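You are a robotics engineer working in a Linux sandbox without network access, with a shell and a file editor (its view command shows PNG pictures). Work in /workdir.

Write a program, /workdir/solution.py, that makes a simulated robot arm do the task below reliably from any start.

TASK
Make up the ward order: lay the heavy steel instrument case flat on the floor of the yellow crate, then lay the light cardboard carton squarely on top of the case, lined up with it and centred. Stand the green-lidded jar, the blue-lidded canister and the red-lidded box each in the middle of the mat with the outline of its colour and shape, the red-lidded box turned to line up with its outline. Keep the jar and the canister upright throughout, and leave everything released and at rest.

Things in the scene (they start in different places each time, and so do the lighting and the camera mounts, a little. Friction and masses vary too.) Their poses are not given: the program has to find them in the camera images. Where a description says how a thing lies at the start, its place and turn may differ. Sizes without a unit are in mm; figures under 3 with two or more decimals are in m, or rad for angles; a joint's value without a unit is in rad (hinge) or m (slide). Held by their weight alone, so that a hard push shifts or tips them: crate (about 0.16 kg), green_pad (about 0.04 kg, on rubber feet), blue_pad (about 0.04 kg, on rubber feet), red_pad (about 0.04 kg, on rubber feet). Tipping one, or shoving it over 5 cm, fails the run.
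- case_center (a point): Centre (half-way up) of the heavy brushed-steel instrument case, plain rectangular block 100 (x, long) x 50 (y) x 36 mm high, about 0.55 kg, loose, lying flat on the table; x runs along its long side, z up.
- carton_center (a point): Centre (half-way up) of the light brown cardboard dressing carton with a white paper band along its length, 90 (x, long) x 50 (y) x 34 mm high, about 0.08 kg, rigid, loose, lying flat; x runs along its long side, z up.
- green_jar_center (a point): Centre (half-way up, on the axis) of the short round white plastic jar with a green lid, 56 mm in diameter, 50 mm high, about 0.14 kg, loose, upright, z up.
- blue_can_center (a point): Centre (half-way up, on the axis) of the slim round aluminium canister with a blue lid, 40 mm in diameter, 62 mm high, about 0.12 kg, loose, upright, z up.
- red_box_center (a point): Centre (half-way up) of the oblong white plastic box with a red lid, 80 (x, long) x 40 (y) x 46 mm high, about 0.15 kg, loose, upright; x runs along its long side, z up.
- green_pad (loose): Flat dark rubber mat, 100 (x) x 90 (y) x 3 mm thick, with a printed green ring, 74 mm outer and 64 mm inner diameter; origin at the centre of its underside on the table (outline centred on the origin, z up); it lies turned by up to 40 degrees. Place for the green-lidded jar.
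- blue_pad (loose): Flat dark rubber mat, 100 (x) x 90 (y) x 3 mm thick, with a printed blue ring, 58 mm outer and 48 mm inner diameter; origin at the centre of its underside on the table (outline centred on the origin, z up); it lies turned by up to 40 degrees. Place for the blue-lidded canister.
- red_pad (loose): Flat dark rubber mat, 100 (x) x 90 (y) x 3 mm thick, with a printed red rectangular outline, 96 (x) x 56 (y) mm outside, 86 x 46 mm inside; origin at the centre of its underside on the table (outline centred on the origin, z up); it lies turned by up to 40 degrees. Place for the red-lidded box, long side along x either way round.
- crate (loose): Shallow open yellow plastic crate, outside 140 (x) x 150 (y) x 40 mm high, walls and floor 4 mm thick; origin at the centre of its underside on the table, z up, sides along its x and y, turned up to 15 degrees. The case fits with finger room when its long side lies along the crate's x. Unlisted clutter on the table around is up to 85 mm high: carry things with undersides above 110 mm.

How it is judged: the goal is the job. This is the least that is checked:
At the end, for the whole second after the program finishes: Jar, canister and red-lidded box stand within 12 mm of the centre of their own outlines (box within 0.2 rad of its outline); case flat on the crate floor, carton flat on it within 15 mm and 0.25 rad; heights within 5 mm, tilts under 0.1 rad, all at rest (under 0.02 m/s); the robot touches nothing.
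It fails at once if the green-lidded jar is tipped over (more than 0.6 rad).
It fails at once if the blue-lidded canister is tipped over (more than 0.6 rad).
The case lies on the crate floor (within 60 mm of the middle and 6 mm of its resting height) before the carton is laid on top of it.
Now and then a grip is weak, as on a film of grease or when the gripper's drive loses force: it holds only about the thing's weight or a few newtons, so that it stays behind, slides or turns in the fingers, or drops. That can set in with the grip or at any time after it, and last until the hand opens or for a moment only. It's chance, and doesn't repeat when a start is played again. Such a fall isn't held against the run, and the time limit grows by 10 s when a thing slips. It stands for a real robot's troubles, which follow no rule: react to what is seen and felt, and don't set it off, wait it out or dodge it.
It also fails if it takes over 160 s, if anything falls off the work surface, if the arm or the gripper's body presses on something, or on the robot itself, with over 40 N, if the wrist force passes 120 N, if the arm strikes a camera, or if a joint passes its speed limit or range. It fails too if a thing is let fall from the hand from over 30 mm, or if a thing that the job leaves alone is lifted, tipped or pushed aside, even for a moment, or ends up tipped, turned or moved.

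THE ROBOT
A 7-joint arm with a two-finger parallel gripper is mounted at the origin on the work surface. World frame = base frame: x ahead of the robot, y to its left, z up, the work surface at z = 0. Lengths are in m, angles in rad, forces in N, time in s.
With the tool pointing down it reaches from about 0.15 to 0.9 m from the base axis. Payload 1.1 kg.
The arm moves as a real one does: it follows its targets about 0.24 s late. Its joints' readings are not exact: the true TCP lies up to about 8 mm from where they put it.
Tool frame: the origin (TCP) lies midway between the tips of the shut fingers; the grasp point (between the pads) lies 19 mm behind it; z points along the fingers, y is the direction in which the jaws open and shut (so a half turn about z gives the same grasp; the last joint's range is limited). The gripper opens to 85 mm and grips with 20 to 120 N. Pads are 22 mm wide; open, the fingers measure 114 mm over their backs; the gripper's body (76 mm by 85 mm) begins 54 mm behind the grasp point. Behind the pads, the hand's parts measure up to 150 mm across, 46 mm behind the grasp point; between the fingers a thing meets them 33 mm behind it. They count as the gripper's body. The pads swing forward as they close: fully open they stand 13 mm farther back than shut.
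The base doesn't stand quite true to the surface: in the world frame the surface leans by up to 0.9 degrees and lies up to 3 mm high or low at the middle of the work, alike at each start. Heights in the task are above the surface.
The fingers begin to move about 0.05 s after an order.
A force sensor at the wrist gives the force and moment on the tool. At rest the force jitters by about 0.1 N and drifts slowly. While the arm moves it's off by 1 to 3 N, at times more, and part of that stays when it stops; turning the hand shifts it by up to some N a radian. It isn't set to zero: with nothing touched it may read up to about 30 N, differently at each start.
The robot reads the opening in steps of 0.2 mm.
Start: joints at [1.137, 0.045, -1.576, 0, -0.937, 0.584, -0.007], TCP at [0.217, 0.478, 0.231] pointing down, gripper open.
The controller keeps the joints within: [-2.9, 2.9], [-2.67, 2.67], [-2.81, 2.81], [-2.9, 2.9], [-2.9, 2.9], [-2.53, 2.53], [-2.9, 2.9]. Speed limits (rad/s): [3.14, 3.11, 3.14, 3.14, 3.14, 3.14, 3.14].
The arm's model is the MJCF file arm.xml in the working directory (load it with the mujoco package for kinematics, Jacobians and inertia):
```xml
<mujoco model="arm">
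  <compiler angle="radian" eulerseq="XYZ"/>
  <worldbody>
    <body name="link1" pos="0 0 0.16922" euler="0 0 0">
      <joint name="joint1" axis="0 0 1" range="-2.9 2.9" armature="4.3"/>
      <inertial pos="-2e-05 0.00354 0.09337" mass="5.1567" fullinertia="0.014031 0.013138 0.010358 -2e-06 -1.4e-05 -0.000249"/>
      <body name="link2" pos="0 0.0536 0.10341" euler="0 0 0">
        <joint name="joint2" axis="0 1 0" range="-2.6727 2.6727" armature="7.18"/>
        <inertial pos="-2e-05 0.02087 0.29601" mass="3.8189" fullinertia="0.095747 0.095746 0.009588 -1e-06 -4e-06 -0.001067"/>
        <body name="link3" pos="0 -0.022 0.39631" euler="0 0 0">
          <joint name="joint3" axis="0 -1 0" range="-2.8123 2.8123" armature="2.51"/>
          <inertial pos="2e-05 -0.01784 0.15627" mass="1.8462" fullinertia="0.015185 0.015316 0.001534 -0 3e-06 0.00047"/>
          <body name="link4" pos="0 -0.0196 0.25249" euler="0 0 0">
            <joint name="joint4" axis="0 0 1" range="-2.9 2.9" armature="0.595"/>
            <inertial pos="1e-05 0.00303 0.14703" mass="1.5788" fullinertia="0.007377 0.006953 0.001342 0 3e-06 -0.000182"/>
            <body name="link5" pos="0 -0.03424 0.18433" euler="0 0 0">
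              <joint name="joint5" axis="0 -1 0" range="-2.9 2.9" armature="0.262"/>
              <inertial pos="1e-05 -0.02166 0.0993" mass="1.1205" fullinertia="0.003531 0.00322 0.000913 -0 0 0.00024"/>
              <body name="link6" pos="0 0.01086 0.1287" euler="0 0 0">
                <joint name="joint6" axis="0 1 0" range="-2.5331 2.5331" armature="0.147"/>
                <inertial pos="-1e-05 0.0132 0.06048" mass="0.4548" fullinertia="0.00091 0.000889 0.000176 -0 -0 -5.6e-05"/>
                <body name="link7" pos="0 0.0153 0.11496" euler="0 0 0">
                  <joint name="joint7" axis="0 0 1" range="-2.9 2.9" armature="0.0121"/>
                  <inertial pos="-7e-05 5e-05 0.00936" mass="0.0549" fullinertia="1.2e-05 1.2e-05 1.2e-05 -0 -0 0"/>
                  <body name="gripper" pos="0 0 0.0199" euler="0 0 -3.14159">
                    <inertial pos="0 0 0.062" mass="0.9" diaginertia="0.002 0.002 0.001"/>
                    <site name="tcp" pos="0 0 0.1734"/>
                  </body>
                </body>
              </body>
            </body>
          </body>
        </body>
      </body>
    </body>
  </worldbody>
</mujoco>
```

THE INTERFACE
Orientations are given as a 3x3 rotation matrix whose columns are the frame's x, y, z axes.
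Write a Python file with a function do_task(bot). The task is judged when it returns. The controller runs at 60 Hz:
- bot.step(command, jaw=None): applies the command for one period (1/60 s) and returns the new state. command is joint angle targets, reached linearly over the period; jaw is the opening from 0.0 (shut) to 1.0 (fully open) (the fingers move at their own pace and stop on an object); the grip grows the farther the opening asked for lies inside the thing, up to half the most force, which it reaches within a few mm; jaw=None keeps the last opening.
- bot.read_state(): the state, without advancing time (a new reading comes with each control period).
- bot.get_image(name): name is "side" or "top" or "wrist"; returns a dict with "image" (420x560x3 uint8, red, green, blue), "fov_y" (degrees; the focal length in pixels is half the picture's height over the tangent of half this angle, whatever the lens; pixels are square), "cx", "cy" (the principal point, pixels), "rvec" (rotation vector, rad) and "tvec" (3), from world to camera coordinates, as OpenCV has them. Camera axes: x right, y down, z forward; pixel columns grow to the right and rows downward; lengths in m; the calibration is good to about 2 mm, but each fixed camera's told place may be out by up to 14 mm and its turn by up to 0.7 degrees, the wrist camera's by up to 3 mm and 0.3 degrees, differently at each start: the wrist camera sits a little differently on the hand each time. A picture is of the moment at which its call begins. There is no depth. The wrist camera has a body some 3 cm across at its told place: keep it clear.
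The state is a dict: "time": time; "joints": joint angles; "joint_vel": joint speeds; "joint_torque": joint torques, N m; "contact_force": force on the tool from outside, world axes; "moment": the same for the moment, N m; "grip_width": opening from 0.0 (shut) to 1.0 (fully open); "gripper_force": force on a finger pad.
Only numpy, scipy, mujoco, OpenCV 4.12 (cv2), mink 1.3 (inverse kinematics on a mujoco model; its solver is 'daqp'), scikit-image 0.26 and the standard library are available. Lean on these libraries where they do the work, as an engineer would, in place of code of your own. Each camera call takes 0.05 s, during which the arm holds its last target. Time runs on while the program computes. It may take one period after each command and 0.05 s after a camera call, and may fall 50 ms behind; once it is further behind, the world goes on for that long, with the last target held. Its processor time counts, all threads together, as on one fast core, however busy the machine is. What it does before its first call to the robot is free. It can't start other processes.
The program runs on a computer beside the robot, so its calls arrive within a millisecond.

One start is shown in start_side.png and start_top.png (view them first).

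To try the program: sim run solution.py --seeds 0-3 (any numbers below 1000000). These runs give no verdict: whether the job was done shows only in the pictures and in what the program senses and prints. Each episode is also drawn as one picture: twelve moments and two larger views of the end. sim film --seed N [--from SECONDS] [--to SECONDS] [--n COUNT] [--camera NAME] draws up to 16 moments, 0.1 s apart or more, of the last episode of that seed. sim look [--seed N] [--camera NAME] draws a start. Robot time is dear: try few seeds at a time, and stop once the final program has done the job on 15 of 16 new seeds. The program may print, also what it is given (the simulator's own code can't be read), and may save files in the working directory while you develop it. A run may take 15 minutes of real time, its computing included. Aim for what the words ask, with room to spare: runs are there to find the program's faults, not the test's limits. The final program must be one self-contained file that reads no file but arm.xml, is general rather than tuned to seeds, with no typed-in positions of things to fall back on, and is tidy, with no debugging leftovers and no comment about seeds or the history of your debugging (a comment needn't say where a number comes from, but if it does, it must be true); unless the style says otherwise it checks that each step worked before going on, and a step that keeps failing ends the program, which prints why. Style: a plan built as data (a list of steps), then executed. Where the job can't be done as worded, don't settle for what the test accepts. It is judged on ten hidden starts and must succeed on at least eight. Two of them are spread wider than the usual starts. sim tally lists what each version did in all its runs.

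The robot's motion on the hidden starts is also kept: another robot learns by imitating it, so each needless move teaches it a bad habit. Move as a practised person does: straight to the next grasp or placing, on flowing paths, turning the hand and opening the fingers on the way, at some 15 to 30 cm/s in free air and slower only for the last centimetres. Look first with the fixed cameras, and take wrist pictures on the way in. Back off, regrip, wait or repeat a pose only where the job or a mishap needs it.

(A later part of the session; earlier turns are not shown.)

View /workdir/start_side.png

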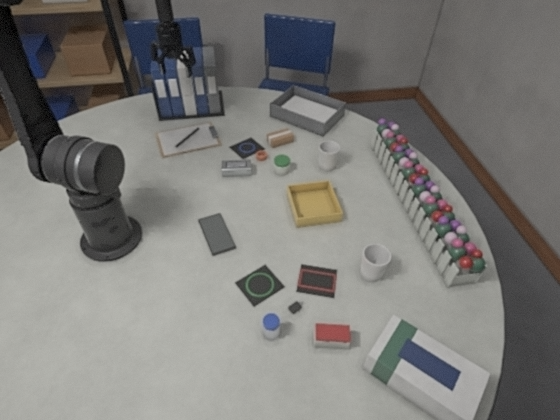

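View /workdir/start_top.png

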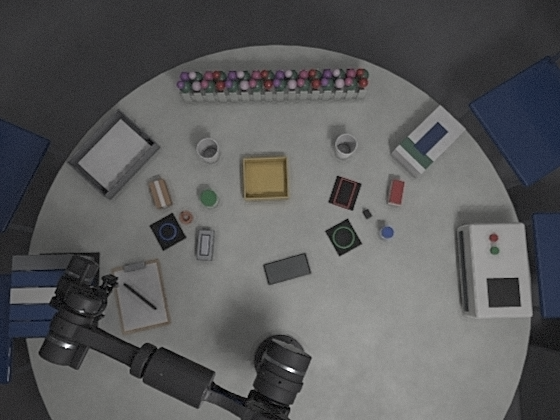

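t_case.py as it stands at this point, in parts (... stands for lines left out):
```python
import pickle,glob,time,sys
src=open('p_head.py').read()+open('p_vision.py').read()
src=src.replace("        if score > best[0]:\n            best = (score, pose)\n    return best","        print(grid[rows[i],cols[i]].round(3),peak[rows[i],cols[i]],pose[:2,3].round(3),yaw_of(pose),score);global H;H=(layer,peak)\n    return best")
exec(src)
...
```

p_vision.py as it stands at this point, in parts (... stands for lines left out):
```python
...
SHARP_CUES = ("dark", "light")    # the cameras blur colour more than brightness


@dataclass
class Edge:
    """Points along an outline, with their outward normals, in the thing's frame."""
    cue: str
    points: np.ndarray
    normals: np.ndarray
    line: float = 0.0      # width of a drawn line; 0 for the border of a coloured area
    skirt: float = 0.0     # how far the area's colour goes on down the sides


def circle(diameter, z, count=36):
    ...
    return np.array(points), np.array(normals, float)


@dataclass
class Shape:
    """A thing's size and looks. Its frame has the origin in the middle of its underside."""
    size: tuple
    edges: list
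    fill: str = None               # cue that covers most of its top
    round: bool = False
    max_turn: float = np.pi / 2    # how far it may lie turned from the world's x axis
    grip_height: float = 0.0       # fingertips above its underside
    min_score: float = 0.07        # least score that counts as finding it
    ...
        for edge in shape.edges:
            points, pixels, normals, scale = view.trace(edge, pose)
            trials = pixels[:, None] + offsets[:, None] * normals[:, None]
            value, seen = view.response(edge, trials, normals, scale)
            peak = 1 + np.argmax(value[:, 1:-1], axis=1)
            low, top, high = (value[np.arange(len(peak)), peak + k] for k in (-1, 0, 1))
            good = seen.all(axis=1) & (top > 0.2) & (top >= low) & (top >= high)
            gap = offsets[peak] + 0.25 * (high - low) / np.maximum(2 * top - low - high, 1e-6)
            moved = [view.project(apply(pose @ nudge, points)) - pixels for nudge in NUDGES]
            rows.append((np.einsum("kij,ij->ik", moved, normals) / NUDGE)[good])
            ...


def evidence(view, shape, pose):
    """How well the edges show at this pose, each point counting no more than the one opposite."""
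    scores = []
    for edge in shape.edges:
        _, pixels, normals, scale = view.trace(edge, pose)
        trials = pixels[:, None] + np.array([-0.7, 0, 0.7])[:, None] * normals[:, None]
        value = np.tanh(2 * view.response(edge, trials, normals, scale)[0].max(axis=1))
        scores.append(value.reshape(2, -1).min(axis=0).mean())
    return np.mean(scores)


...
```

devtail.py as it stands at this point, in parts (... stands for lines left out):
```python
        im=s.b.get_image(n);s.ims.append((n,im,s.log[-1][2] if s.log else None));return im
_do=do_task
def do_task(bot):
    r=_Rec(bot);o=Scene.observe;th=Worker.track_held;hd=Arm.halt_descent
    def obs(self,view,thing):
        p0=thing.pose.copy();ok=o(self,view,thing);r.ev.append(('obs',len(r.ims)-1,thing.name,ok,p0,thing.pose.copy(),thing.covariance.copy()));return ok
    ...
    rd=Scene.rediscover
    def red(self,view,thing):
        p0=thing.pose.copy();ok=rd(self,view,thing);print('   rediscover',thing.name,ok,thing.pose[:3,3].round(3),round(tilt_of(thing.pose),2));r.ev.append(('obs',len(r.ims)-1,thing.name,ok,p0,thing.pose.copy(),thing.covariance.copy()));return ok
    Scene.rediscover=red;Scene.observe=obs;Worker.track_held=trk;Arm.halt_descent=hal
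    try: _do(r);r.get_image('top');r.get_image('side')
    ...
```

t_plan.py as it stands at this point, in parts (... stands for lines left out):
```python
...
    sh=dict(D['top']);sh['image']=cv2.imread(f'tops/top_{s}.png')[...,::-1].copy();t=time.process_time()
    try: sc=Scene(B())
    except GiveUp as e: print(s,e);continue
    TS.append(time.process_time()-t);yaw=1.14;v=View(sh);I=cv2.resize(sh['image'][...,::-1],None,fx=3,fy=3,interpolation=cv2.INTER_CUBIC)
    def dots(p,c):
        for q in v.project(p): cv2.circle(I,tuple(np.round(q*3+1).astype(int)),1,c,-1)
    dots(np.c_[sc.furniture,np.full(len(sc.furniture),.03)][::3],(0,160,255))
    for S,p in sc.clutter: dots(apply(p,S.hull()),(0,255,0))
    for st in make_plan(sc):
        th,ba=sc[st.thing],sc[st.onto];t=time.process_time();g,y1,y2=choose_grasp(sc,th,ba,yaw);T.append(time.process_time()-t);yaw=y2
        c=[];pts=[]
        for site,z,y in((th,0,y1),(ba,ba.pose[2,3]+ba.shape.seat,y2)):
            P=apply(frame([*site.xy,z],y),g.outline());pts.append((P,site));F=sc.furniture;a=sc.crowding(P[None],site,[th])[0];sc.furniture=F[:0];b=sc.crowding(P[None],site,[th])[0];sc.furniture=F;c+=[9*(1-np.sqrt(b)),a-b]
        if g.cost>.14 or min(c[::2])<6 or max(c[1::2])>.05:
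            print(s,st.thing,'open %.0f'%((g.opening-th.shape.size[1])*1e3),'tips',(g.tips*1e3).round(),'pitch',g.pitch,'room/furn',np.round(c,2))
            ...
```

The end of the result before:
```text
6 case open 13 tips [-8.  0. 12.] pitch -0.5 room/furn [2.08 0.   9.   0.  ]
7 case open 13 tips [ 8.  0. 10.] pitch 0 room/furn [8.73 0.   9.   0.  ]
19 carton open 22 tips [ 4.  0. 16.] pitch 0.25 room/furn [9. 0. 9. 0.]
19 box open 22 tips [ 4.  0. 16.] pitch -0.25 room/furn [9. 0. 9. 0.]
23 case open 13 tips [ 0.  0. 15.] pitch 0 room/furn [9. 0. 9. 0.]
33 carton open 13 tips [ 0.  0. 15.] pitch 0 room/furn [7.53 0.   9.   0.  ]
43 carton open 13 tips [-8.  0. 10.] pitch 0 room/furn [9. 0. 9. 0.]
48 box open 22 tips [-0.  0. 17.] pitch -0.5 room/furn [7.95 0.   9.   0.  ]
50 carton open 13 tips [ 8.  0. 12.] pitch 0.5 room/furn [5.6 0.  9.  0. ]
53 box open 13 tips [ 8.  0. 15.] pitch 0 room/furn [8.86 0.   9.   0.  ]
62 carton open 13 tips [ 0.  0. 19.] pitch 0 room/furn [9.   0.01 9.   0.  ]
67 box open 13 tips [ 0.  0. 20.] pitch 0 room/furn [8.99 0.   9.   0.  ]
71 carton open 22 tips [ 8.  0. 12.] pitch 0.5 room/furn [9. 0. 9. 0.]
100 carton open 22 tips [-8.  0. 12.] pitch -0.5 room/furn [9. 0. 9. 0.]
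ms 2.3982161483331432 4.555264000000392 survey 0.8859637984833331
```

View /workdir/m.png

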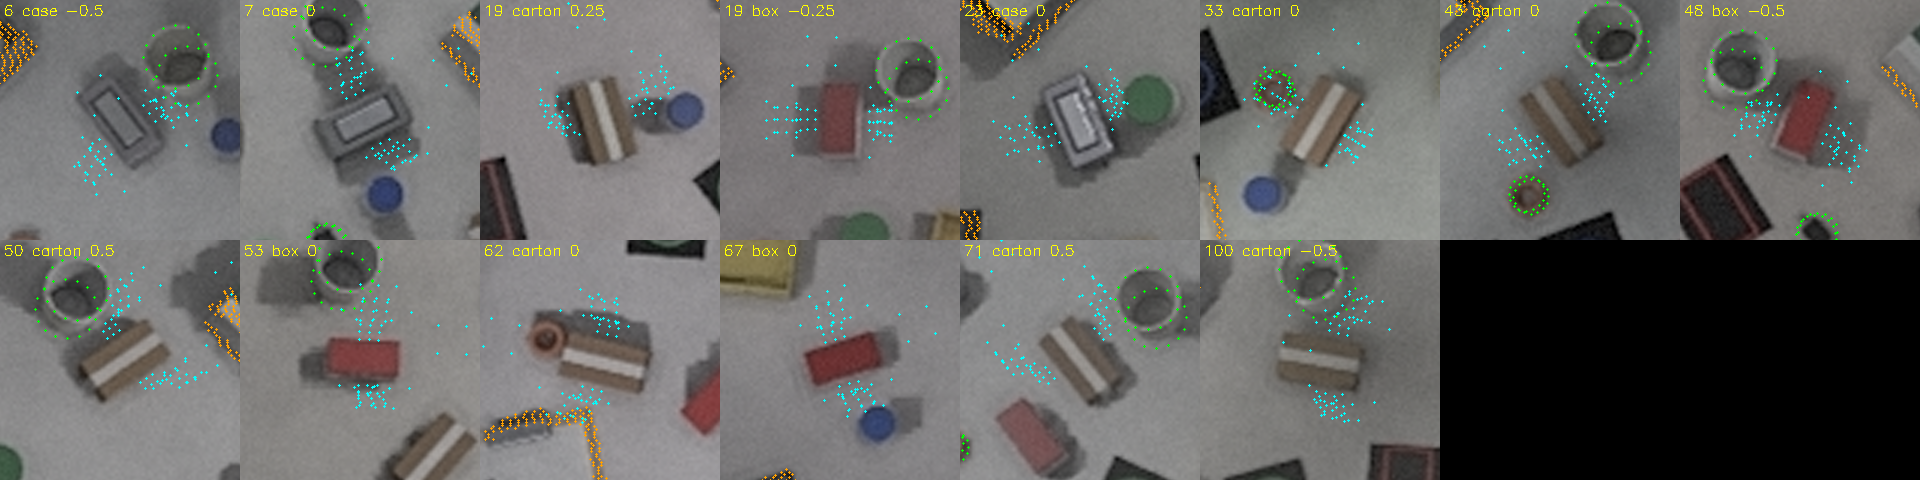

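```bash
cd /workdir; cat > an3.py <<'E'
import pickle,numpy as np,cv2,sys
from scipy.optimize import least_squares
from scipy.signal import lfilter
np.set_printoptions(precision=4,suppress=True,linewidth=150)
I=np.full((1400,2000,3),255,np.uint8)
for n,f in enumerate(sys.argv[1:]):
  log,ims,ev=pickle.load(open(f,'rb'))
  t=np.array([s['time'] for _,_,s in log]);C=np.array([q for q,_,s in log]);Q=np.array([s['joints'] for _,_,s in log])
  k=np.round((t-t[0])*60).astype(int);N=k[-1]+1;idx=np.searchsorted(k,np.arange(N),'right')-1;Cf=C[idx];tt=np.arange(N)/60
  for j in range(7):
    def model(p):
        u=np.interp(tt-p[0],tt,Cf[:,j])-Cf[0,j]
        for tau in p[1:3]: a=np.exp(-1/60/abs(tau));u=lfilter([1-a],[1,-a],u)
        y=np.zeros(N);b=p[3];c=0
        for i in range(N): c=min(max(c,u[i]-abs(b)),u[i]+abs(b));y[i]=c
        return y+Cf[0,j],u+Cf[0,j]
    r=least_squares(lambda p:model(p)[0][k]-Q[:,j],[.06,.12,.05,.001],x_scale=[.01,.01,.01,.001]);print(j,r.x,'lag',r.x[:3].sum().round(3),'rms',r.fun.std().round(5))
    if n==0:
        u=model(r.x)[1][k];s=(t>10)&(t<17);X=(t[s]-10)/7*2000
        cv2.polylines(I,[np.c_[X,100+200*j-(Q[:,j]-u)[s]*1e4].astype(np.int32)],False,(0,0,255));cv2.polylines(I,[np.c_[X,100+200*j-np.gradient(u,t)[s]*200].astype(np.int32)],False,(0,0,0));cv2.line(I,(0,100+200*j),(2000,100+200*j),(200,200,200))
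cv2.imwrite('g.png',I)
E
python an3.py data/run_699273880421.pkl data/run_675686435500.pkl
```

View /workdir/g.png

```text
0 [0.0904 0.1268 0.0297 0.0005] lag 0.247 rms 0.00075
1 [0.1352 0.0995 0.0109 0.002 ] lag 0.246 rms 0.00195
2 [0.1141 0.1207 0.0151 0.0018] lag 0.25 rms 0.00211
3 [0.06  0.12  0.05  0.001] lag 0.23 rms 0.00012
4 [0.1    0.124  0.0262 0.0009] lag 0.25 rms 0.00125
5 [0.0647 0.0883 0.0883 0.0024] lag 0.241 rms 0.00177
6 [0.0462 0.1154 0.0868 0.0001] lag 0.248 rms 0.00038
0 [0.0807 0.1234 0.0444 0.0006] lag 0.249 rms 0.00101
1 [0.1235 0.0983 0.0277 0.002 ] lag 0.25 rms 0.00205
2 [0.1063 0.1205 0.0251 0.0016] lag 0.252 rms 0.00231
3 [0.06  0.12  0.05  0.001] lag 0.23 rms 6e-05
4 [0.0833 0.1114 0.0564 0.0012] lag 0.251 rms 0.00128
5 [0.0661 0.0896 0.0896 0.002 ] lag 0.245 rms 0.0016
6 [0.0475 0.1238 0.0774 0.0002] lag 0.249 rms 0.00039
```

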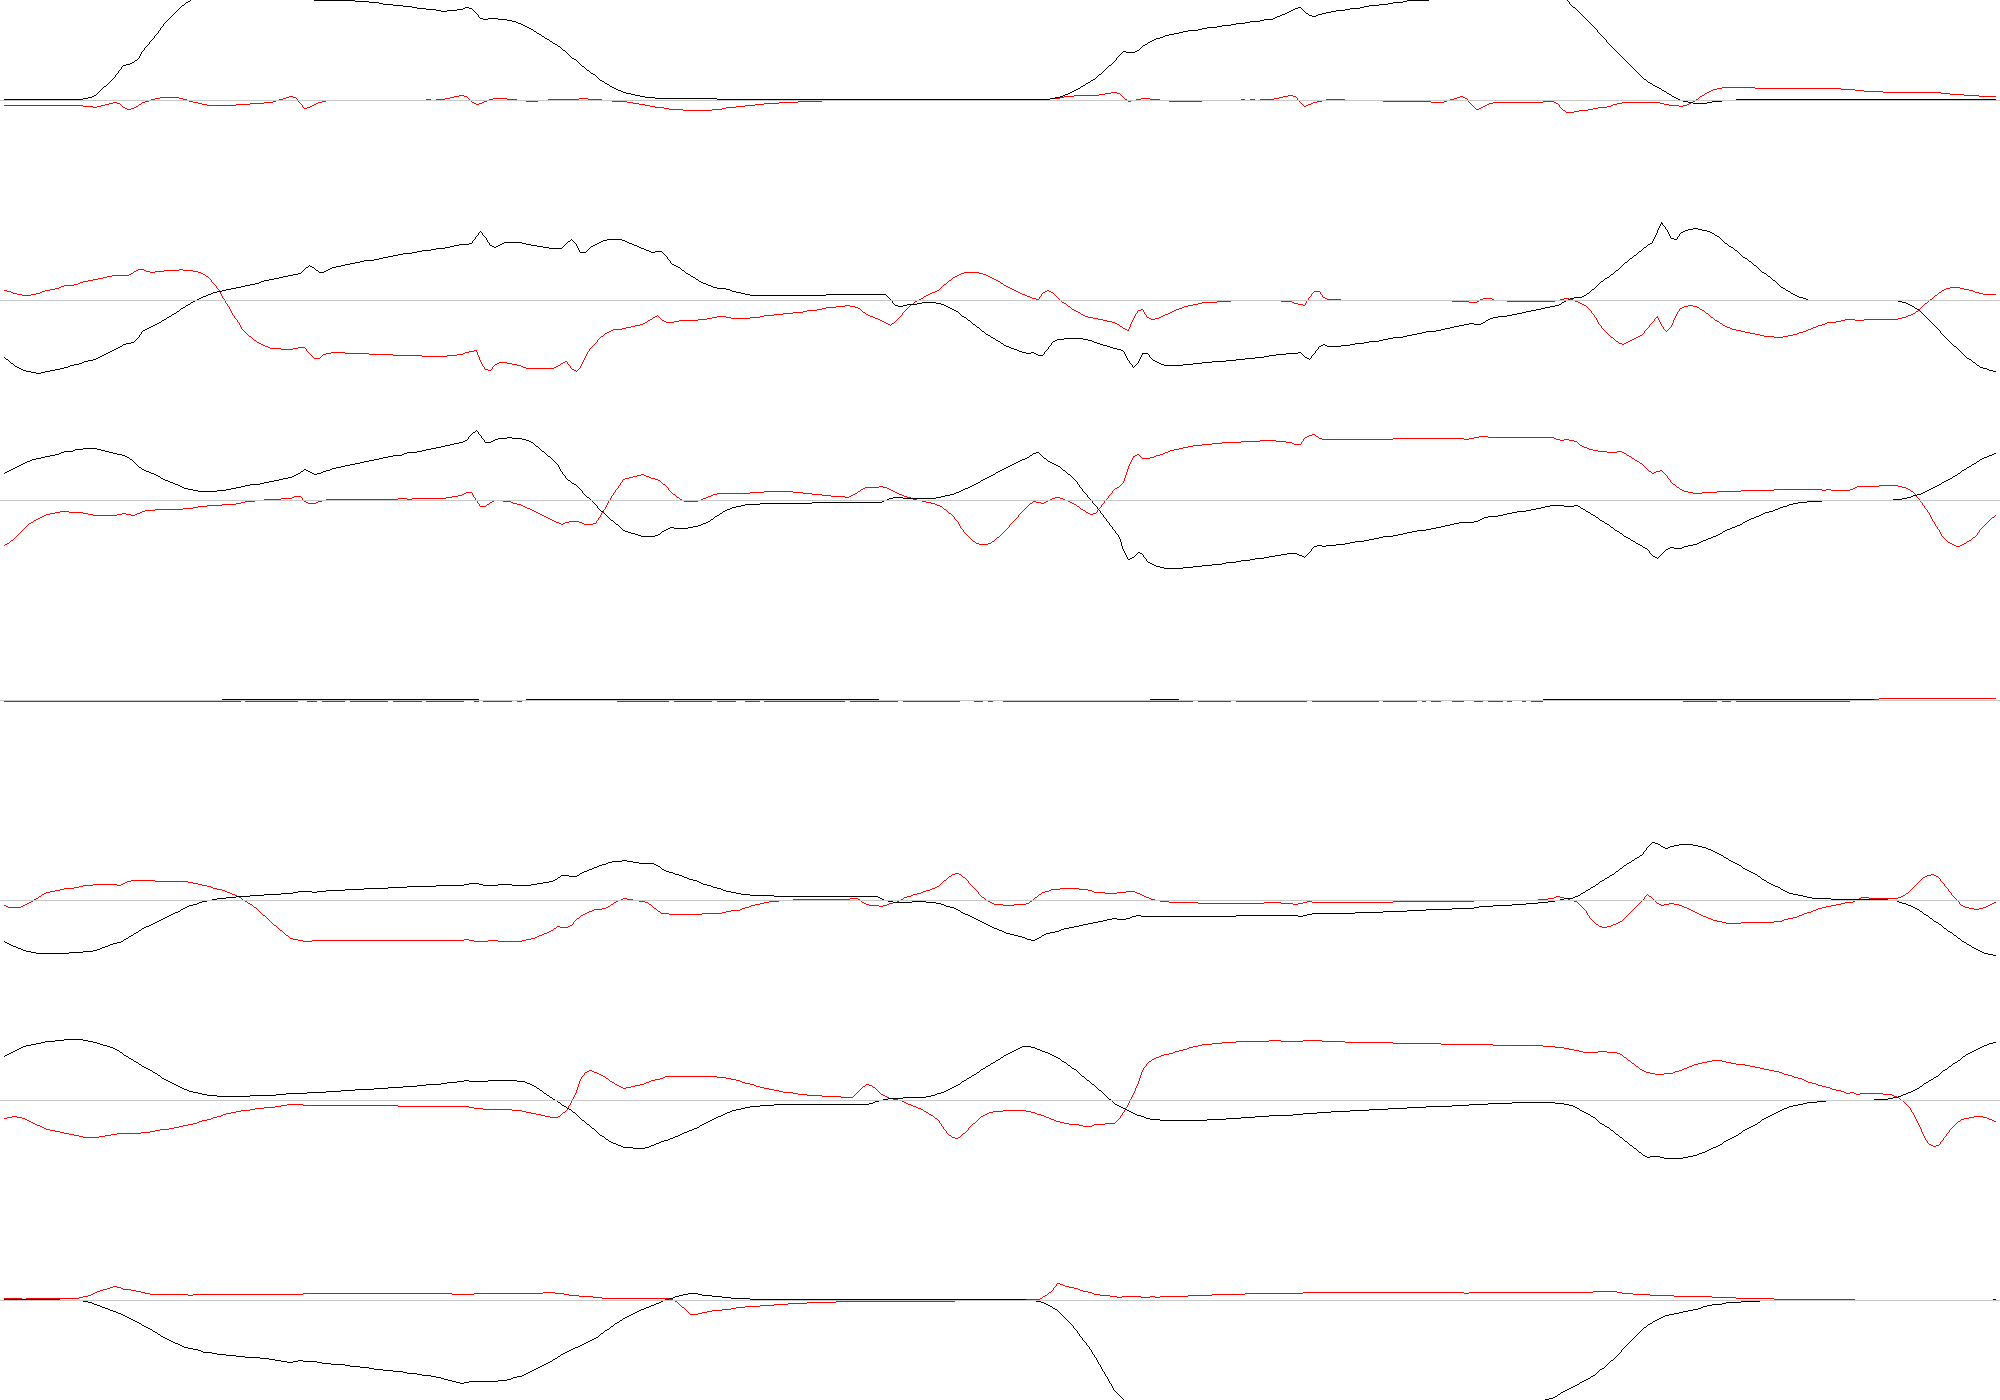

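```bash
cd /workdir; python - <<'E'
def sub(s,a,b):
    assert a in s,a
    return s.replace(a,b)
s=open('p_vision.py').read()
s=sub(s,'''        value = np.tanh(2 * view.response(edge, trials, normals, scale)[0].max(axis=1))
        scores.append(value.reshape(2, -1).min(axis=0).mean())
''','''        value, seen = view.response(edge, trials, normals, scale)
        value = np.tanh(2 * value.max(axis=1)).reshape(2, -1)
        seen = seen.all(axis=1).reshape(2, -1)
        scores.append(np.where(seen.all(axis=0), value.min(axis=0), 0.7 * value.sum(axis=0)).mean())
''')
s=sub(s,'each point counting no more than the one opposite."""','''each point counting no more than the one opposite
    unless that is hidden."""''')
open('p_vision.py','w').write(s)

s=open('p_rest.py').read()
s=sub(s,'''            score, pose = detect(view, shape, allowed=self.vacant)
            if score > shape.min_score:''','''            score, pose = detect(view, shape, allowed=self.vacant)
            if score > shape.min_score:''')
s=sub(s,'[0, 0.008, -0.008, 0.016, -0.016]','np.linspace(-0.024, 0.024, 7)')
s=sub(s,'''    cost: float          # how much it is disliked
''','''    cost: float          # how much it is disliked
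''')
s=sub(s,'''    def crowding(self, points, site, ignore):''','''    def crowding(self, points, site, thing, wanted):''')
s=sub(s,'''        keeping ROOM from everything else: 0 with room to spare, about 1 when touching."""''','''        the wanted room from all but the thing: 0 with room to spare, 1 when touching."""''')
i=s.index('    def crowding(');j=s.index('# ---------------------------------------------------------------- choosing')
s=s[:i]+s[i:j].replace('ROOM','wanted').replace('other not in ignore','other is not thing')+s[j:]
s=sub(s,'''ROOM = 0.009    # wanted between the hand and anything else


''','')
s=sub(s,'''def choose_grasp(scene, thing, base, yaw_now):
    """A grasp and the hand's turns for taking and for placing: room all round, and little turning."""''','''@dataclass
class Stance:
    """How the hand comes down at one site."""
    yaw: float
    tight: bool    # whether something stands so close that it should go in slowly


def choose_grasp(scene, thing, base, yaw_now, room):
    """A grasp and the stances for taking and for placing: room all round, and little turning."""''')
s=sub(s,'''        options.append((yaws, twisting + 8 * scene.crowding(points, site, ignore=[thing])))
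    (first, first_cost), (second, second_cost) = options''','''        crowding = scene.crowding(points, site, thing, room)
        options.append((yaws, twisting + 8 * crowding, crowding > 0.25))
    (first, first_cost, first_tight), (second, second_cost, second_tight) = options''')
s=sub(s,'return grasps[k], first[i], second[j]','return grasps[k], Stance(first[i], first_tight[k, i]), Stance(second[j], second_tight[k, j])')

i=s.index('# ---------------------------------------------------------------- motion')
s=s[:i]+'''# ---------------------------------------------------------------- motion

FLIP = np.diag([1.0, -1.0, -1.0, 1.0])    # between the tool frame and the hand frame, whose z points up
ACROSS = [0, 1, 3, 4]                     # all of (x, y, z, yaw, pitch) but the height


def glide(gap, velocity, top_speed, acceleration):
    """Next velocity for closing a gap with limited speed and acceleration."""
    distance = np.linalg.norm(gap)
    brake = 0.85 * acceleration
    speed = min(top_speed, distance / (2 * DT), np.sqrt(2 * brake * distance + (brake * DT) ** 2) - brake * DT)
    change = gap * speed / max(distance, 1e-9) - velocity
    return velocity + change * min(1, acceleration * DT / max(np.linalg.norm(change), 1e-9))


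class Arm:
    """Steers the hand smoothly towards a goal (x, y, z, yaw, pitch) that may change at any time."""

    SPEED, CLIMB, ACCELERATION = 0.28, 0.25, 0.9
    CREEP = 0.02                               # speed when feeling for a surface
    SCALE = np.array([1.0, 1.0, 0.14, 0.2])    # metres of travel that a unit of x, y, yaw, pitch counts as
    SMOOTHING = 8                              # periods over which the path is averaged
    LEAD = 0.10                                # seconds of the arm's lag that the command makes up for

    def __init__(self, bot):
        self.bot = bot
        model = mujoco.MjModel.from_xml_path("arm.xml")
        self.commanded, self.measured = mink.Configuration(model), mink.Configuration(model)
        self.reach = mink.FrameTask("tcp", "site", position_cost=1.0, orientation_cost=0.5)
        self.posture = mink.PostureTask(model, cost=[1e-4, 5e-3, 5e-3, 3e-2, 5e-3, 5e-3, 1e-4])
        self.limits = [mink.ConfigurationLimit(model)]
        self.lifts = deque(maxlen=16)    # the latest upward forces at the wrist
        self.take(bot.read_state())
        self.commanded.update(self.state["joints"])
        self.posture.set_target(self.state["joints"].copy())
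        self.point = np.r_[self.hand[:3, 3], yaw_of(self.hand), 0.0]
        self.goal = self.point.copy()
        self.velocity = np.zeros(5)
        self.recent = deque((np.array([self.point, self.velocity]) for _ in range(self.SMOOTHING)), self.SMOOTHING)
        self.creep_below = -np.inf
        self.opening = JAW_SPAN
        self.ahead = 0    # periods by which the path is ahead of the clock

    def take(self, state):
        self.state = state
        self.time = state["time"]
        self.width = state["grip_width"] * JAW_SPAN
        self.lifts.append(state["contact_force"][2])
        self.measured.update(state["joints"])
        self.leaning_hand = self.measured.get_transform_frame_to_world("tcp", "site").as_matrix() @ FLIP
        self.hand = frame(self.leaning_hand[:3, 3], yaw_of(self.leaning_hand))

    def advance(self):
        """Move the planned point on by one period."""
        gap = self.goal - self.point
        self.velocity[ACROSS] = glide(gap[ACROSS] * self.SCALE, self.velocity[ACROSS] * self.SCALE,
                                      self.SPEED, self.ACCELERATION) / self.SCALE
        top_speed = self.CLIMB
        if gap[2] < 0:
            room = max(self.point[2] - self.creep_below, 0)
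            top_speed = min(top_speed, np.sqrt(self.CREEP ** 2 + 1.3 * self.ACCELERATION * room))
        self.velocity[2:3] = glide(gap[2:3], self.velocity[2:3], top_speed, self.ACCELERATION)
        self.point = self.point + self.velocity * DT
        self.recent.append(np.array([self.point, self.velocity]))

    def tick(self, extra=0):
        """Command one period, with the path put `extra` periods ahead of the clock."""
        for _ in range(1 + extra - self.ahead):
            self.advance()
        self.ahead = extra
        point, velocity = np.mean(self.recent, axis=0)
        aim = point + self.LEAD * velocity
        self.reach.set_target(mink.SE3.from_matrix(frame(aim[:3], aim[3]) @ leaning(aim[4]) @ FLIP))
        for _ in range(2):
            change = mink.solve_ik(self.commanded, [self.reach, self.posture], DT, "daqp",
                                   damping=1e-5, limits=self.limits)
            self.commanded.integrate_inplace(change, DT)
        self.take(self.bot.step(self.commanded.q.copy(), self.opening / JAW_SPAN))

    def picture(self):
        """A wrist picture on the move. The arm's target is held meanwhile, so it is set
        ahead before and catches up after."""
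        self.tick(extra=2)
        view = View(self.bot.get_image("wrist"))
        hide_hand(view, self.leaning_hand, self.width)
        self.ahead -= 3
        return view

    def hold_height(self):
        """Stop rising or sinking, at the height the hand has now."""
        self.point[2] = self.goal[2] = self.hand[2, 3]
        self.velocity[2] = 0
        for entry in self.recent:
            entry[:, 2] = self.point[2], 0

    def push(self):
        """How much the upward force on the hand has just risen."""
        lifts = list(self.lifts)
        return np.mean(lifts[-2:]) - np.median(lifts[:8])

    def way_to(self, target):
        """Way from the planned point to a target across the table, turning included."""
        return np.linalg.norm((target - self.point)[ACROSS] * self.SCALE)

    def settled(self):
        """Whether the hand has come to its goal."""
        return np.linalg.norm(self.hand[:3, 3] - self.goal[:3]) < 0.01 and self.way_to(self.goal) < 0.002

    def run_until(self, done, timeout):
        """Keep moving until done() holds or the time is up."""
        end = self.time + timeout
        while not done() and self.time < end:
            self.tick()

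    def run_for(self, duration):
        self.run_until(lambda: False, duration)


# ---------------------------------------------------------------- skills

@dataclass
class Grip:
    """A thing in the hand. Its poses are in the upright frame at the fingertips."""
    thing: Thing
    grasp: Grasp
    taken: np.ndarray        # its pose when the fingers closed
    pose: np.ndarray         # and now
    origin: np.ndarray       # where the hand was then
    stance: Stance           # how it is to be put down
    slipped: bool = False    # whether it has been felt or seen to give way

    def hang(self):
        """How far its lowest point is below the fingertips."""
        return -apply(self.pose, self.thing.shape.hull())[:, 2].min()


class Worker:
    """Picks, places and checks, with the cameras and the force sensors in the loop."""

    LOOK_INTERVAL = 0.3
    ROOM = 0.009    # wanted between the hand and anything else
    FIRM = 45.0     # least pad force of a sound grip
    TOUCH = 4.0     # rise in wrist force that means the carried thing has landed
    BUMP = 10.0     # rise in wrist force that means the hand has met something

    def __init__(self, arm, scene):
        self.arm, self.scene = arm, scene
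        self.grip = None
        self.bumps = 0    # in the present step; each makes the hand more wary

    # -- watching and feeling

    def look(self, site):
        """One wrist picture: follow the held thing, and correct the place the hand is going to."""
        view = self.arm.picture()
        if self.grip:
            self.track_held(view, self.arm.hand)
            view.hide(apply(self.arm.hand @ self.grip.pose, self.grip.thing.shape.hull()))
        if site:
            self.scene.observe(view, site)
        self.scene.observe_in_passing(view, skip=[site, self.grip and self.grip.thing])

    def track_held(self, view, hand):
        """Measure how the held thing sits between the fingers."""
        grip, shape = self.grip, self.grip.thing.shape
        freedom = np.diag(np.square([0.006, 0.003, 0.008, 0.005, 0.15, 0.02]))
        starts = [grip.pose]
        if grip.slipped:
            starts += [frame([0, 0, -slide]) @ grip.taken @ leaning(pitch)
                       for slide in (0.008, 0.018) for pitch in (0, -0.25, 0.25)]
        for start in starts:
            pose, _, _, matched = fit(view, shape, hand @ start, freedom, reaches=(14, 7, 3, 2))
            if matched > 0.75:
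                break
        else:
            return
        seen = np.linalg.inv(hand) @ pose
        if abs(seen[2, 3] - grip.taken[2, 3]) > 0.008 or tilt_of(seen) > FLAT:
            grip.slipped = True
        if not grip.slipped:    # then the grasp tells the height better than the picture does
            seen = np.linalg.inv(hand) @ upright_at(view, shape, pose, hand[2, 3] + grip.taken[2, 3])
        grip.pose = seen

    def feel_grip(self):
        """Note a weakening grip; raise if the thing is gone."""
        arm, grip = self.arm, self.grip
        if arm.state["gripper_force"] < self.FIRM:
            grip.slipped = True
        if arm.width < grip.thing.shape.size[1] - 0.007:
            thing, self.grip = grip.thing, None
            fall = max(arm.hand[2, 3] - grip.origin[2] - 0.03, 0)
            landing = apply(arm.hand, grip.pose[:3, 3])[:2] + 0.5 * arm.velocity[:2] * np.sqrt(2 * fall / 9.81)
            thing.pose = frame([*landing, self.scene.level(landing) + thing.lift], yaw_of(arm.hand))
            thing.doubt(0.015, 0.1)
            for other in self.scene:
                if fall and other.sighted and np.linalg.norm(other.xy - landing) < 0.12:
                    other.doubt(0.008, 0.1)
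            raise StepFailed(f"the {thing.name} slipped out of the fingers")

    def landed(self, z, creep):
        """Steer down to where the held thing should touch, at hand height z. Returns whether it has."""
        arm = self.arm
        height, doubt = arm.hand[2, 3] - z, 0.02 if self.grip.slipped else 0.006
        arm.goal[2], arm.creep_below = z - 0.010, z + max(doubt, creep)
        return height < -0.009 or (height < doubt + 0.006 and arm.push() > self.TOUCH)

    # -- moving

    def route(self, target):
        """The travel height for the way to a target, and over what length its corners are rounded."""
        way = self.arm.way_to(target)
        if way > 0.03:
            return CLEARANCE + (self.grip.hang() if self.grip else 0.0), 0.04
        if self.grip:
            return target[2] + 0.025, 0.004
        return target[2] + (0.05 if way > 0.01 else 0.0), 0.004

    def go_down_to(self, site, goal, tight, opening=None):
        """Rise, cross over and come down on goal(), a hand pose that follows the site as wrist
        pictures correct it. With a thing in hand it ends on touching down."""
        arm = self.arm
        cruise, rounding = self.route(goal())
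        creep = 0.035 if tight or self.bumps else -np.inf
        risen = descending = False
        last_look, misses, deadline = arm.time - self.LOOK_INTERVAL, 0, arm.time + 15
        while arm.time < deadline:
            if self.grip:
                self.feel_grip()
                if self.grip.slipped and not descending and self.gave_way_at_lift():
                    self.set_back()
            target = goal()
            if misses and not site.sighted:    # stand back, to see past the hand and what it holds
                target[:2] -= 0.06 * np.array([np.cos(target[3]), np.sin(target[3])])
            distance = np.linalg.norm(target[:2] - arm.hand[:2, 3])
            height = arm.hand[2, 3] - target[2]

            risen = risen or arm.point[2] > cruise - rounding
            if risen:
                arm.goal[ACROSS] = target[ACROSS]
                arm.opening = opening or arm.opening
            way = arm.way_to(target)
            descending = descending or (risen and site.sighted and way < (rounding / 2 if tight else rounding))
            if not descending:
                arm.goal[2] = max(cruise, min(arm.point[2], cruise + 0.2 * (way - 0.1)))
                arm.creep_below = -np.inf
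            elif self.grip:
                if self.landed(target[2], creep):
                    arm.hold_height()
                    return
            else:
                arm.goal[2], arm.creep_below = target[2], target[2] + creep
                if height < 0.003 and distance < 0.003:
                    return
            if descending and arm.push() > self.BUMP:
                self.back_off()
                raise StepFailed(f"the hand met something above the {site.name}")

            interval = self.LOOK_INTERVAL * (1 if distance < 0.13 else 2)
            if height > 0.045 and arm.time > last_look + interval:
                last_look = arm.time
                self.look(site if distance < 0.2 else None)
                misses += not site.sighted and arm.settled()
                if misses > 3:
                    raise StepFailed(f"the wrist camera does not show the {site.name}")
            else:
                arm.tick()
        raise StepFailed(f"the hand did not get to the {site.name}")

    def back_off(self):
        self.bumps += 1
        self.arm.hold_height()
        self.hover(self.arm.point[:2], CLEARANCE)

    def hover(self, xy, z):
        """Go up to height z, then over to xy."""
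        arm = self.arm
        arm.goal[2], arm.creep_below = z + (self.grip.hang() if self.grip else 0.0), -np.inf
        arm.run_until(lambda: arm.point[2] > min(z, CLEARANCE) - 0.03, 2.0)
        heading = np.arctan2(xy[1], xy[0])
        yaw = np.clip(arm.point[3], heading - MAX_TWIST, heading + MAX_TWIST)
        arm.goal[ACROSS] = [*xy, yaw, arm.goal[4] if self.grip else 0.0]
        arm.run_until(arm.settled, 6.0)

    # -- taking and leaving

    def pick(self, thing, base):
        arm, shape = self.arm, thing.shape
        grasp, stance, next_stance = choose_grasp(self.scene, thing, base, arm.point[3],
                                                  self.ROOM * (1 + self.bumps))

        def goal():
            yaw = stance.yaw + (0.0 if shape.round else wrap(yaw_of(thing.pose) - stance.yaw, np.pi))
            underside = thing.middle - [0, 0, shape.size[2] / 2]
            return np.r_[apply(frame(underside, yaw), grasp.tips), yaw, grasp.pitch]

        self.go_down_to(thing, goal, stance.tight, grasp.opening)
        arm.opening = shape.size[1] - 0.012
        arm.run_until(lambda: arm.state["gripper_force"] > self.FIRM + 5, 0.6)
        if abs(arm.width - shape.size[1]) > 0.005:
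            thing.doubt(0.01, 0.1)
            raise StepFailed(f"the fingers closed to {arm.width * 1000:.0f} mm, not on the {thing.name}")
        seen = np.linalg.inv(arm.hand) @ thing.pose
        pose = frame(seen[:3, 3]) @ leaning(np.arcsin(seen[0, 2]))    # the pads square up the rest
        self.grip = Grip(thing, grasp, pose, pose, np.r_[arm.hand[:3, 3], arm.goal[3:]], next_stance)

    def gave_way_at_lift(self):
        """Whether the slipping thing was taken flat and is still above where it was."""
        grip = self.grip
        return tilt_of(grip.taken) < FLAT and np.linalg.norm(self.arm.hand[:2, 3] - grip.origin[:2]) < 0.02

    def set_back(self):
        """Put the thing down where it was, to take it afresh."""
        arm, grip = self.arm, self.grip
        arm.hold_height()
        arm.goal[ACROSS] = grip.origin[ACROSS]
        arm.run_until(lambda: arm.way_to(grip.origin) < 0.005, 1.5)
        arm.goal[2], arm.creep_below = grip.origin[2], grip.origin[2] + 0.012
        arm.run_for(0.2)
        arm.run_until(lambda: arm.hand[2, 3] < grip.origin[2] + 0.003 or arm.push() > self.BUMP, 2.5)
        arm.hold_height()
        self.let_go()
        grip.thing.doubt(0.004, 0.05)
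        raise StepFailed(f"the grip on the {grip.thing.name} gave way")

    def place(self, base):
        arm, grip = self.arm, self.grip
        thing, planned = grip.thing, grip.stance.yaw

        def goal():
            turn = wrap(yaw_of(base.pose) - yaw_of(grip.pose) - planned, np.pi)
            yaw = planned + (0.0 if thing.shape.round else turn)
            middle = apply(frame(yaw=yaw) @ grip.pose, np.array([0, 0, thing.shape.size[2] / 2]))
            return np.r_[base.xy - middle[:2], base.pose[2, 3] + base.shape.seat + grip.hang(), yaw, grip.grasp.pitch]

        self.go_down_to(base, goal, grip.stance.tight)
        thing.pose = arm.hand @ grip.pose
        thing.pose = frame([*thing.xy, base.pose[2, 3] + base.shape.seat], yaw_of(thing.pose))
        thing.lift = base.lift + base.shape.seat
        thing.doubt(0.004, 0.05)
        self.let_go()

    def let_go(self):
        arm, grip, self.grip = self.arm, self.grip, None
        arm.opening = grip.grasp.opening
        arm.run_until(lambda: arm.width > grip.thing.shape.size[1] + 0.008, 1.0)

    def put(self, step):
        """Take the step's thing, put it down, and look at it on the way up."""
        arm, thing, base = self.arm, self.scene[step.thing], self.scene[step.onto]
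        if not self.grip:
            self.pick(thing, base)
        self.place(base)
        low, arm.goal[2] = arm.hand[2, 3], CLEARANCE
        for rise in (0.015, 0.045, 0.07):
            arm.run_until(lambda: arm.hand[2, 3] > low + rise, 0.8)
            if self.sight(thing, base):
                break
        if not self.is_done(step):
            raise StepFailed(f"the {thing.name} is not squarely on the {base.name}")

    # -- checking and finding again

    def sight(self, thing, base):
        """Take a wrist picture of a thing that may be standing on its base."""
        view = self.arm.picture()
        if base.shape.fill == "dark":    # a mat's outline has the colour of the lid
            view.hide_lines(base.shape, base.pose)
        return self.scene.observe(view, thing)

    def is_done(self, step):
        """Whether the step's thing has been seen to stand as it should."""
        thing, base = self.scene[step.thing], self.scene[step.onto]
        turn = 0.0 if thing.shape.round else abs(wrap(yaw_of(thing.pose) - yaw_of(base.pose), np.pi))
        return (thing.sighted and tilt_of(thing.pose) < FLAT and turn < step.max_turn
                and np.linalg.norm(thing.xy - base.xy) < step.max_shift
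                and abs(thing.pose[2, 3] - base.pose[2, 3] - base.shape.seat) < 0.012)

    def find_again(self, thing, base):
        """Find a thing that has been lost from sight: right under the hand, anywhere in the
        wrist camera's view, or else with the fixed cameras."""
        arm = self.arm
        if arm.hand[2, 3] < 0.09 and np.linalg.norm(arm.hand[:2, 3] - thing.xy) < 0.035:
            arm.goal[:] = arm.point
            if self.sight(thing, base):
                return
        if self.search_around(thing.xy, thing, base):
            return
        heading = np.arctan2(thing.xy[1], thing.xy[0])
        aside = heading - np.copysign(0.7, heading)
        self.hover(0.4 * np.array([np.cos(aside), np.sin(aside)]), 0.2)
        for camera in ("top", "side"):
            score, pose = detect(View(arm.bot.get_image(camera)), thing.shape)
            if score > thing.shape.min_score:
                if self.search_around(pose[:2, 3] + self.scene.shift(pose[:2, 3]), thing, base):
                    return
        raise GiveUp(f"the {thing.name} is nowhere to be seen the right way up")

    def search_around(self, xy, thing, base):
        """Look for a thing with the wrist camera from above xy, and for what it may have moved."""
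        self.hover(xy, CLEARANCE + 0.02)
        view = self.arm.picture()
        if self.grip:
            view.hide(apply(self.arm.hand @ self.grip.pose, self.grip.thing.shape.hull()))
        found = self.scene.rediscover(view, thing)
        if not found and base.shape.fill == "dark":
            view.hide_lines(base.shape, base.pose)
            found = self.scene.rediscover(view, thing)
        if found:
            view.hide(apply(thing.pose, thing.shape.hull()))
            for other in self.scene:
                if not other.sighted and other.mapped is None:
                    self.scene.observe(view, other)
        return found

    def recover(self, step):
        """Take stock after a failed try."""
        thing, base = self.scene[step.thing], self.scene[step.onto]
        if self.grip:
            if not base.sighted:
                self.find_again(base, thing)
        elif not thing.sighted:
            self.arm.opening = max(self.arm.opening, thing.shape.size[1] + 0.013)
            self.find_again(thing, base)


'''+s[s.index('# ---------------------------------------------------------------- the plan'):]
s=sub(s,'''    def observe_in_passing(self, view, site):''','''    def observe_in_passing(self, view, skip):''')
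s=sub(s,'if thing is not site and not thing.sighted','if thing not in skip and not thing.sighted')
s=sub(s,'''def carry_out(worker, step):
''','''def carry_out(worker, step):
    worker.bumps = 0
''')
open('p_rest.py','w').write(s)
d=open('devtail.py').read().replace('halt_descent','hold_height');open('devtail.py','w').write(d)
t=open('t_plan.py').read()
t=t.replace('g,y1,y2=choose_grasp(sc,th,ba,yaw);','g,y1,y2=choose_grasp(sc,th,ba,yaw,.009);y1,y2=y1.yaw,y2.yaw;').replace('site,[th])','site,th,.009)').replace("TS.append(","len(sc.clutter)<4 and print(s,'missing',[S.size for S,_ in sc.clutter]);TS.append(")
t=t.replace("    for S,p in sc.clutter: dots","    for S,p in sc.clutter: S is CLIP and p[1,3]>-.1 and print(s,'clip?',p[:2,3])\n    for S,p in sc.clutter: dots")
open('t_plan.py','w').write(t)
E
sh build.sh; OPENBLAS_NUM_THREADS=1 python t_plan.py 0 120
```

```text
1 clip? [0.26152211 0.57511713]
3 clip? [0.29687963 0.55000086]
6 case open 13 tips [-16.   0.  12.] pitch -0.5 room/furn [7.75 0.   9.   0.  ]
7 case open 13 tips [ 8.  0. 10.] pitch 0 room/furn [8.73 0.   9.   0.  ]
12 clip? [0.27234329 0.58974564]
19 carton open 22 tips [ 4.  0. 16.] pitch 0.25 room/furn [9. 0. 9. 0.]
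19 box open 22 tips [ 4.  0. 16.] pitch -0.25 room/furn [9. 0. 9. 0.]
20 clip? [0.27664781 0.58863942]
22 clip? [0.26267706 0.5644952 ]
23 case open 13 tips [ 0.  0. 15.] pitch 0 room/furn [9. 0. 9. 0.]
29 clip? [0.25032616 0.55329535]
32 clip? [0.26828924 0.57802978]
33 clip? [0.30612785 0.59825382]
33 carton open 13 tips [ 0.  0. 15.] pitch 0 room/furn [7.53 0.   9.   0.  ]
38 missing [(0.04, 0.04, 0.023), (0.071, 0.071, 0.085), (0.071, 0.071, 0.085)]
43 carton open 13 tips [-8.  0. 10.] pitch 0 room/furn [9. 0. 9. 0.]
44 clip? [0.27770248 0.63344072]
47 clip? [0.26195019 0.56372029]
48 box open 22 tips [-0.  0. 17.] pitch -0.5 room/furn [7.95 0.   9.   0.  ]
50 carton open 22 tips [16.  0. 12.] pitch 0.5 room/furn [9. 0. 9. 0.]
53 clip? [0.27710764 0.61612629]
53 box open 13 tips [ 8.  0. 15.] pitch 0 room/furn [8.86 0.   9.   0.  ]
58 clip? [0.27758801 0.57931399]
60 missing [(0.04, 0.04, 0.023), (0.071, 0.071, 0.085), (0.071, 0.071, 0.085)]
62 clip? [0.26671882 0.57707395]
62 carton open 13 tips [ 0.  0. 19.] pitch 0 room/furn [9.   0.01 9.   0.  ]
66 clip? [0.2422399  0.58026724]
67 clip? [0.26805523 0.60543347]
67 box open 13 tips [ 0.  0. 20.] pitch 0 room/furn [8.99 0.   9.   0.  ]
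71 carton open 22 tips [ 8.  0. 12.] pitch 0.5 room/furn [9. 0. 9. 0.]
75 clip? [0.24352621 0.5501346 ]
79 missing [(0.04, 0.04, 0.023), (0.071, 0.071, 0.085), (0.071, 0.071, 0.085)]
80 clip? [0.29675481 0.55285913]
82 missing [(0.04, 0.04, 0.023), (0.071, 0.071, 0.085), (0.071, 0.071, 0.085)]
85 clip? [0.24653012 0.56710505]
87 clip? [0.2973241  0.60037911]
88 clip? [0.29187059 0.58736967]
91 clip? [0.27084406 0.55105559]
93 missing [(0.044, 0.044, 0.016), (0.071, 0.071, 0.085), (0.071, 0.071, 0.085)]
94 clip? [0.28360329 0.60132691]
95 missing [(0.044, 0.044, 0.016), (0.071, 0.071, 0.085), (0.071, 0.071, 0.085)]
100 carton open 22 tips [-8.  0. 12.] pitch -0.5 room/furn [9. 0. 9. 0.]
118 clip? [0.12753334 0.62563534]
ms 2.6575814266668454 5.131323999999937 survey 0.878261341125
```

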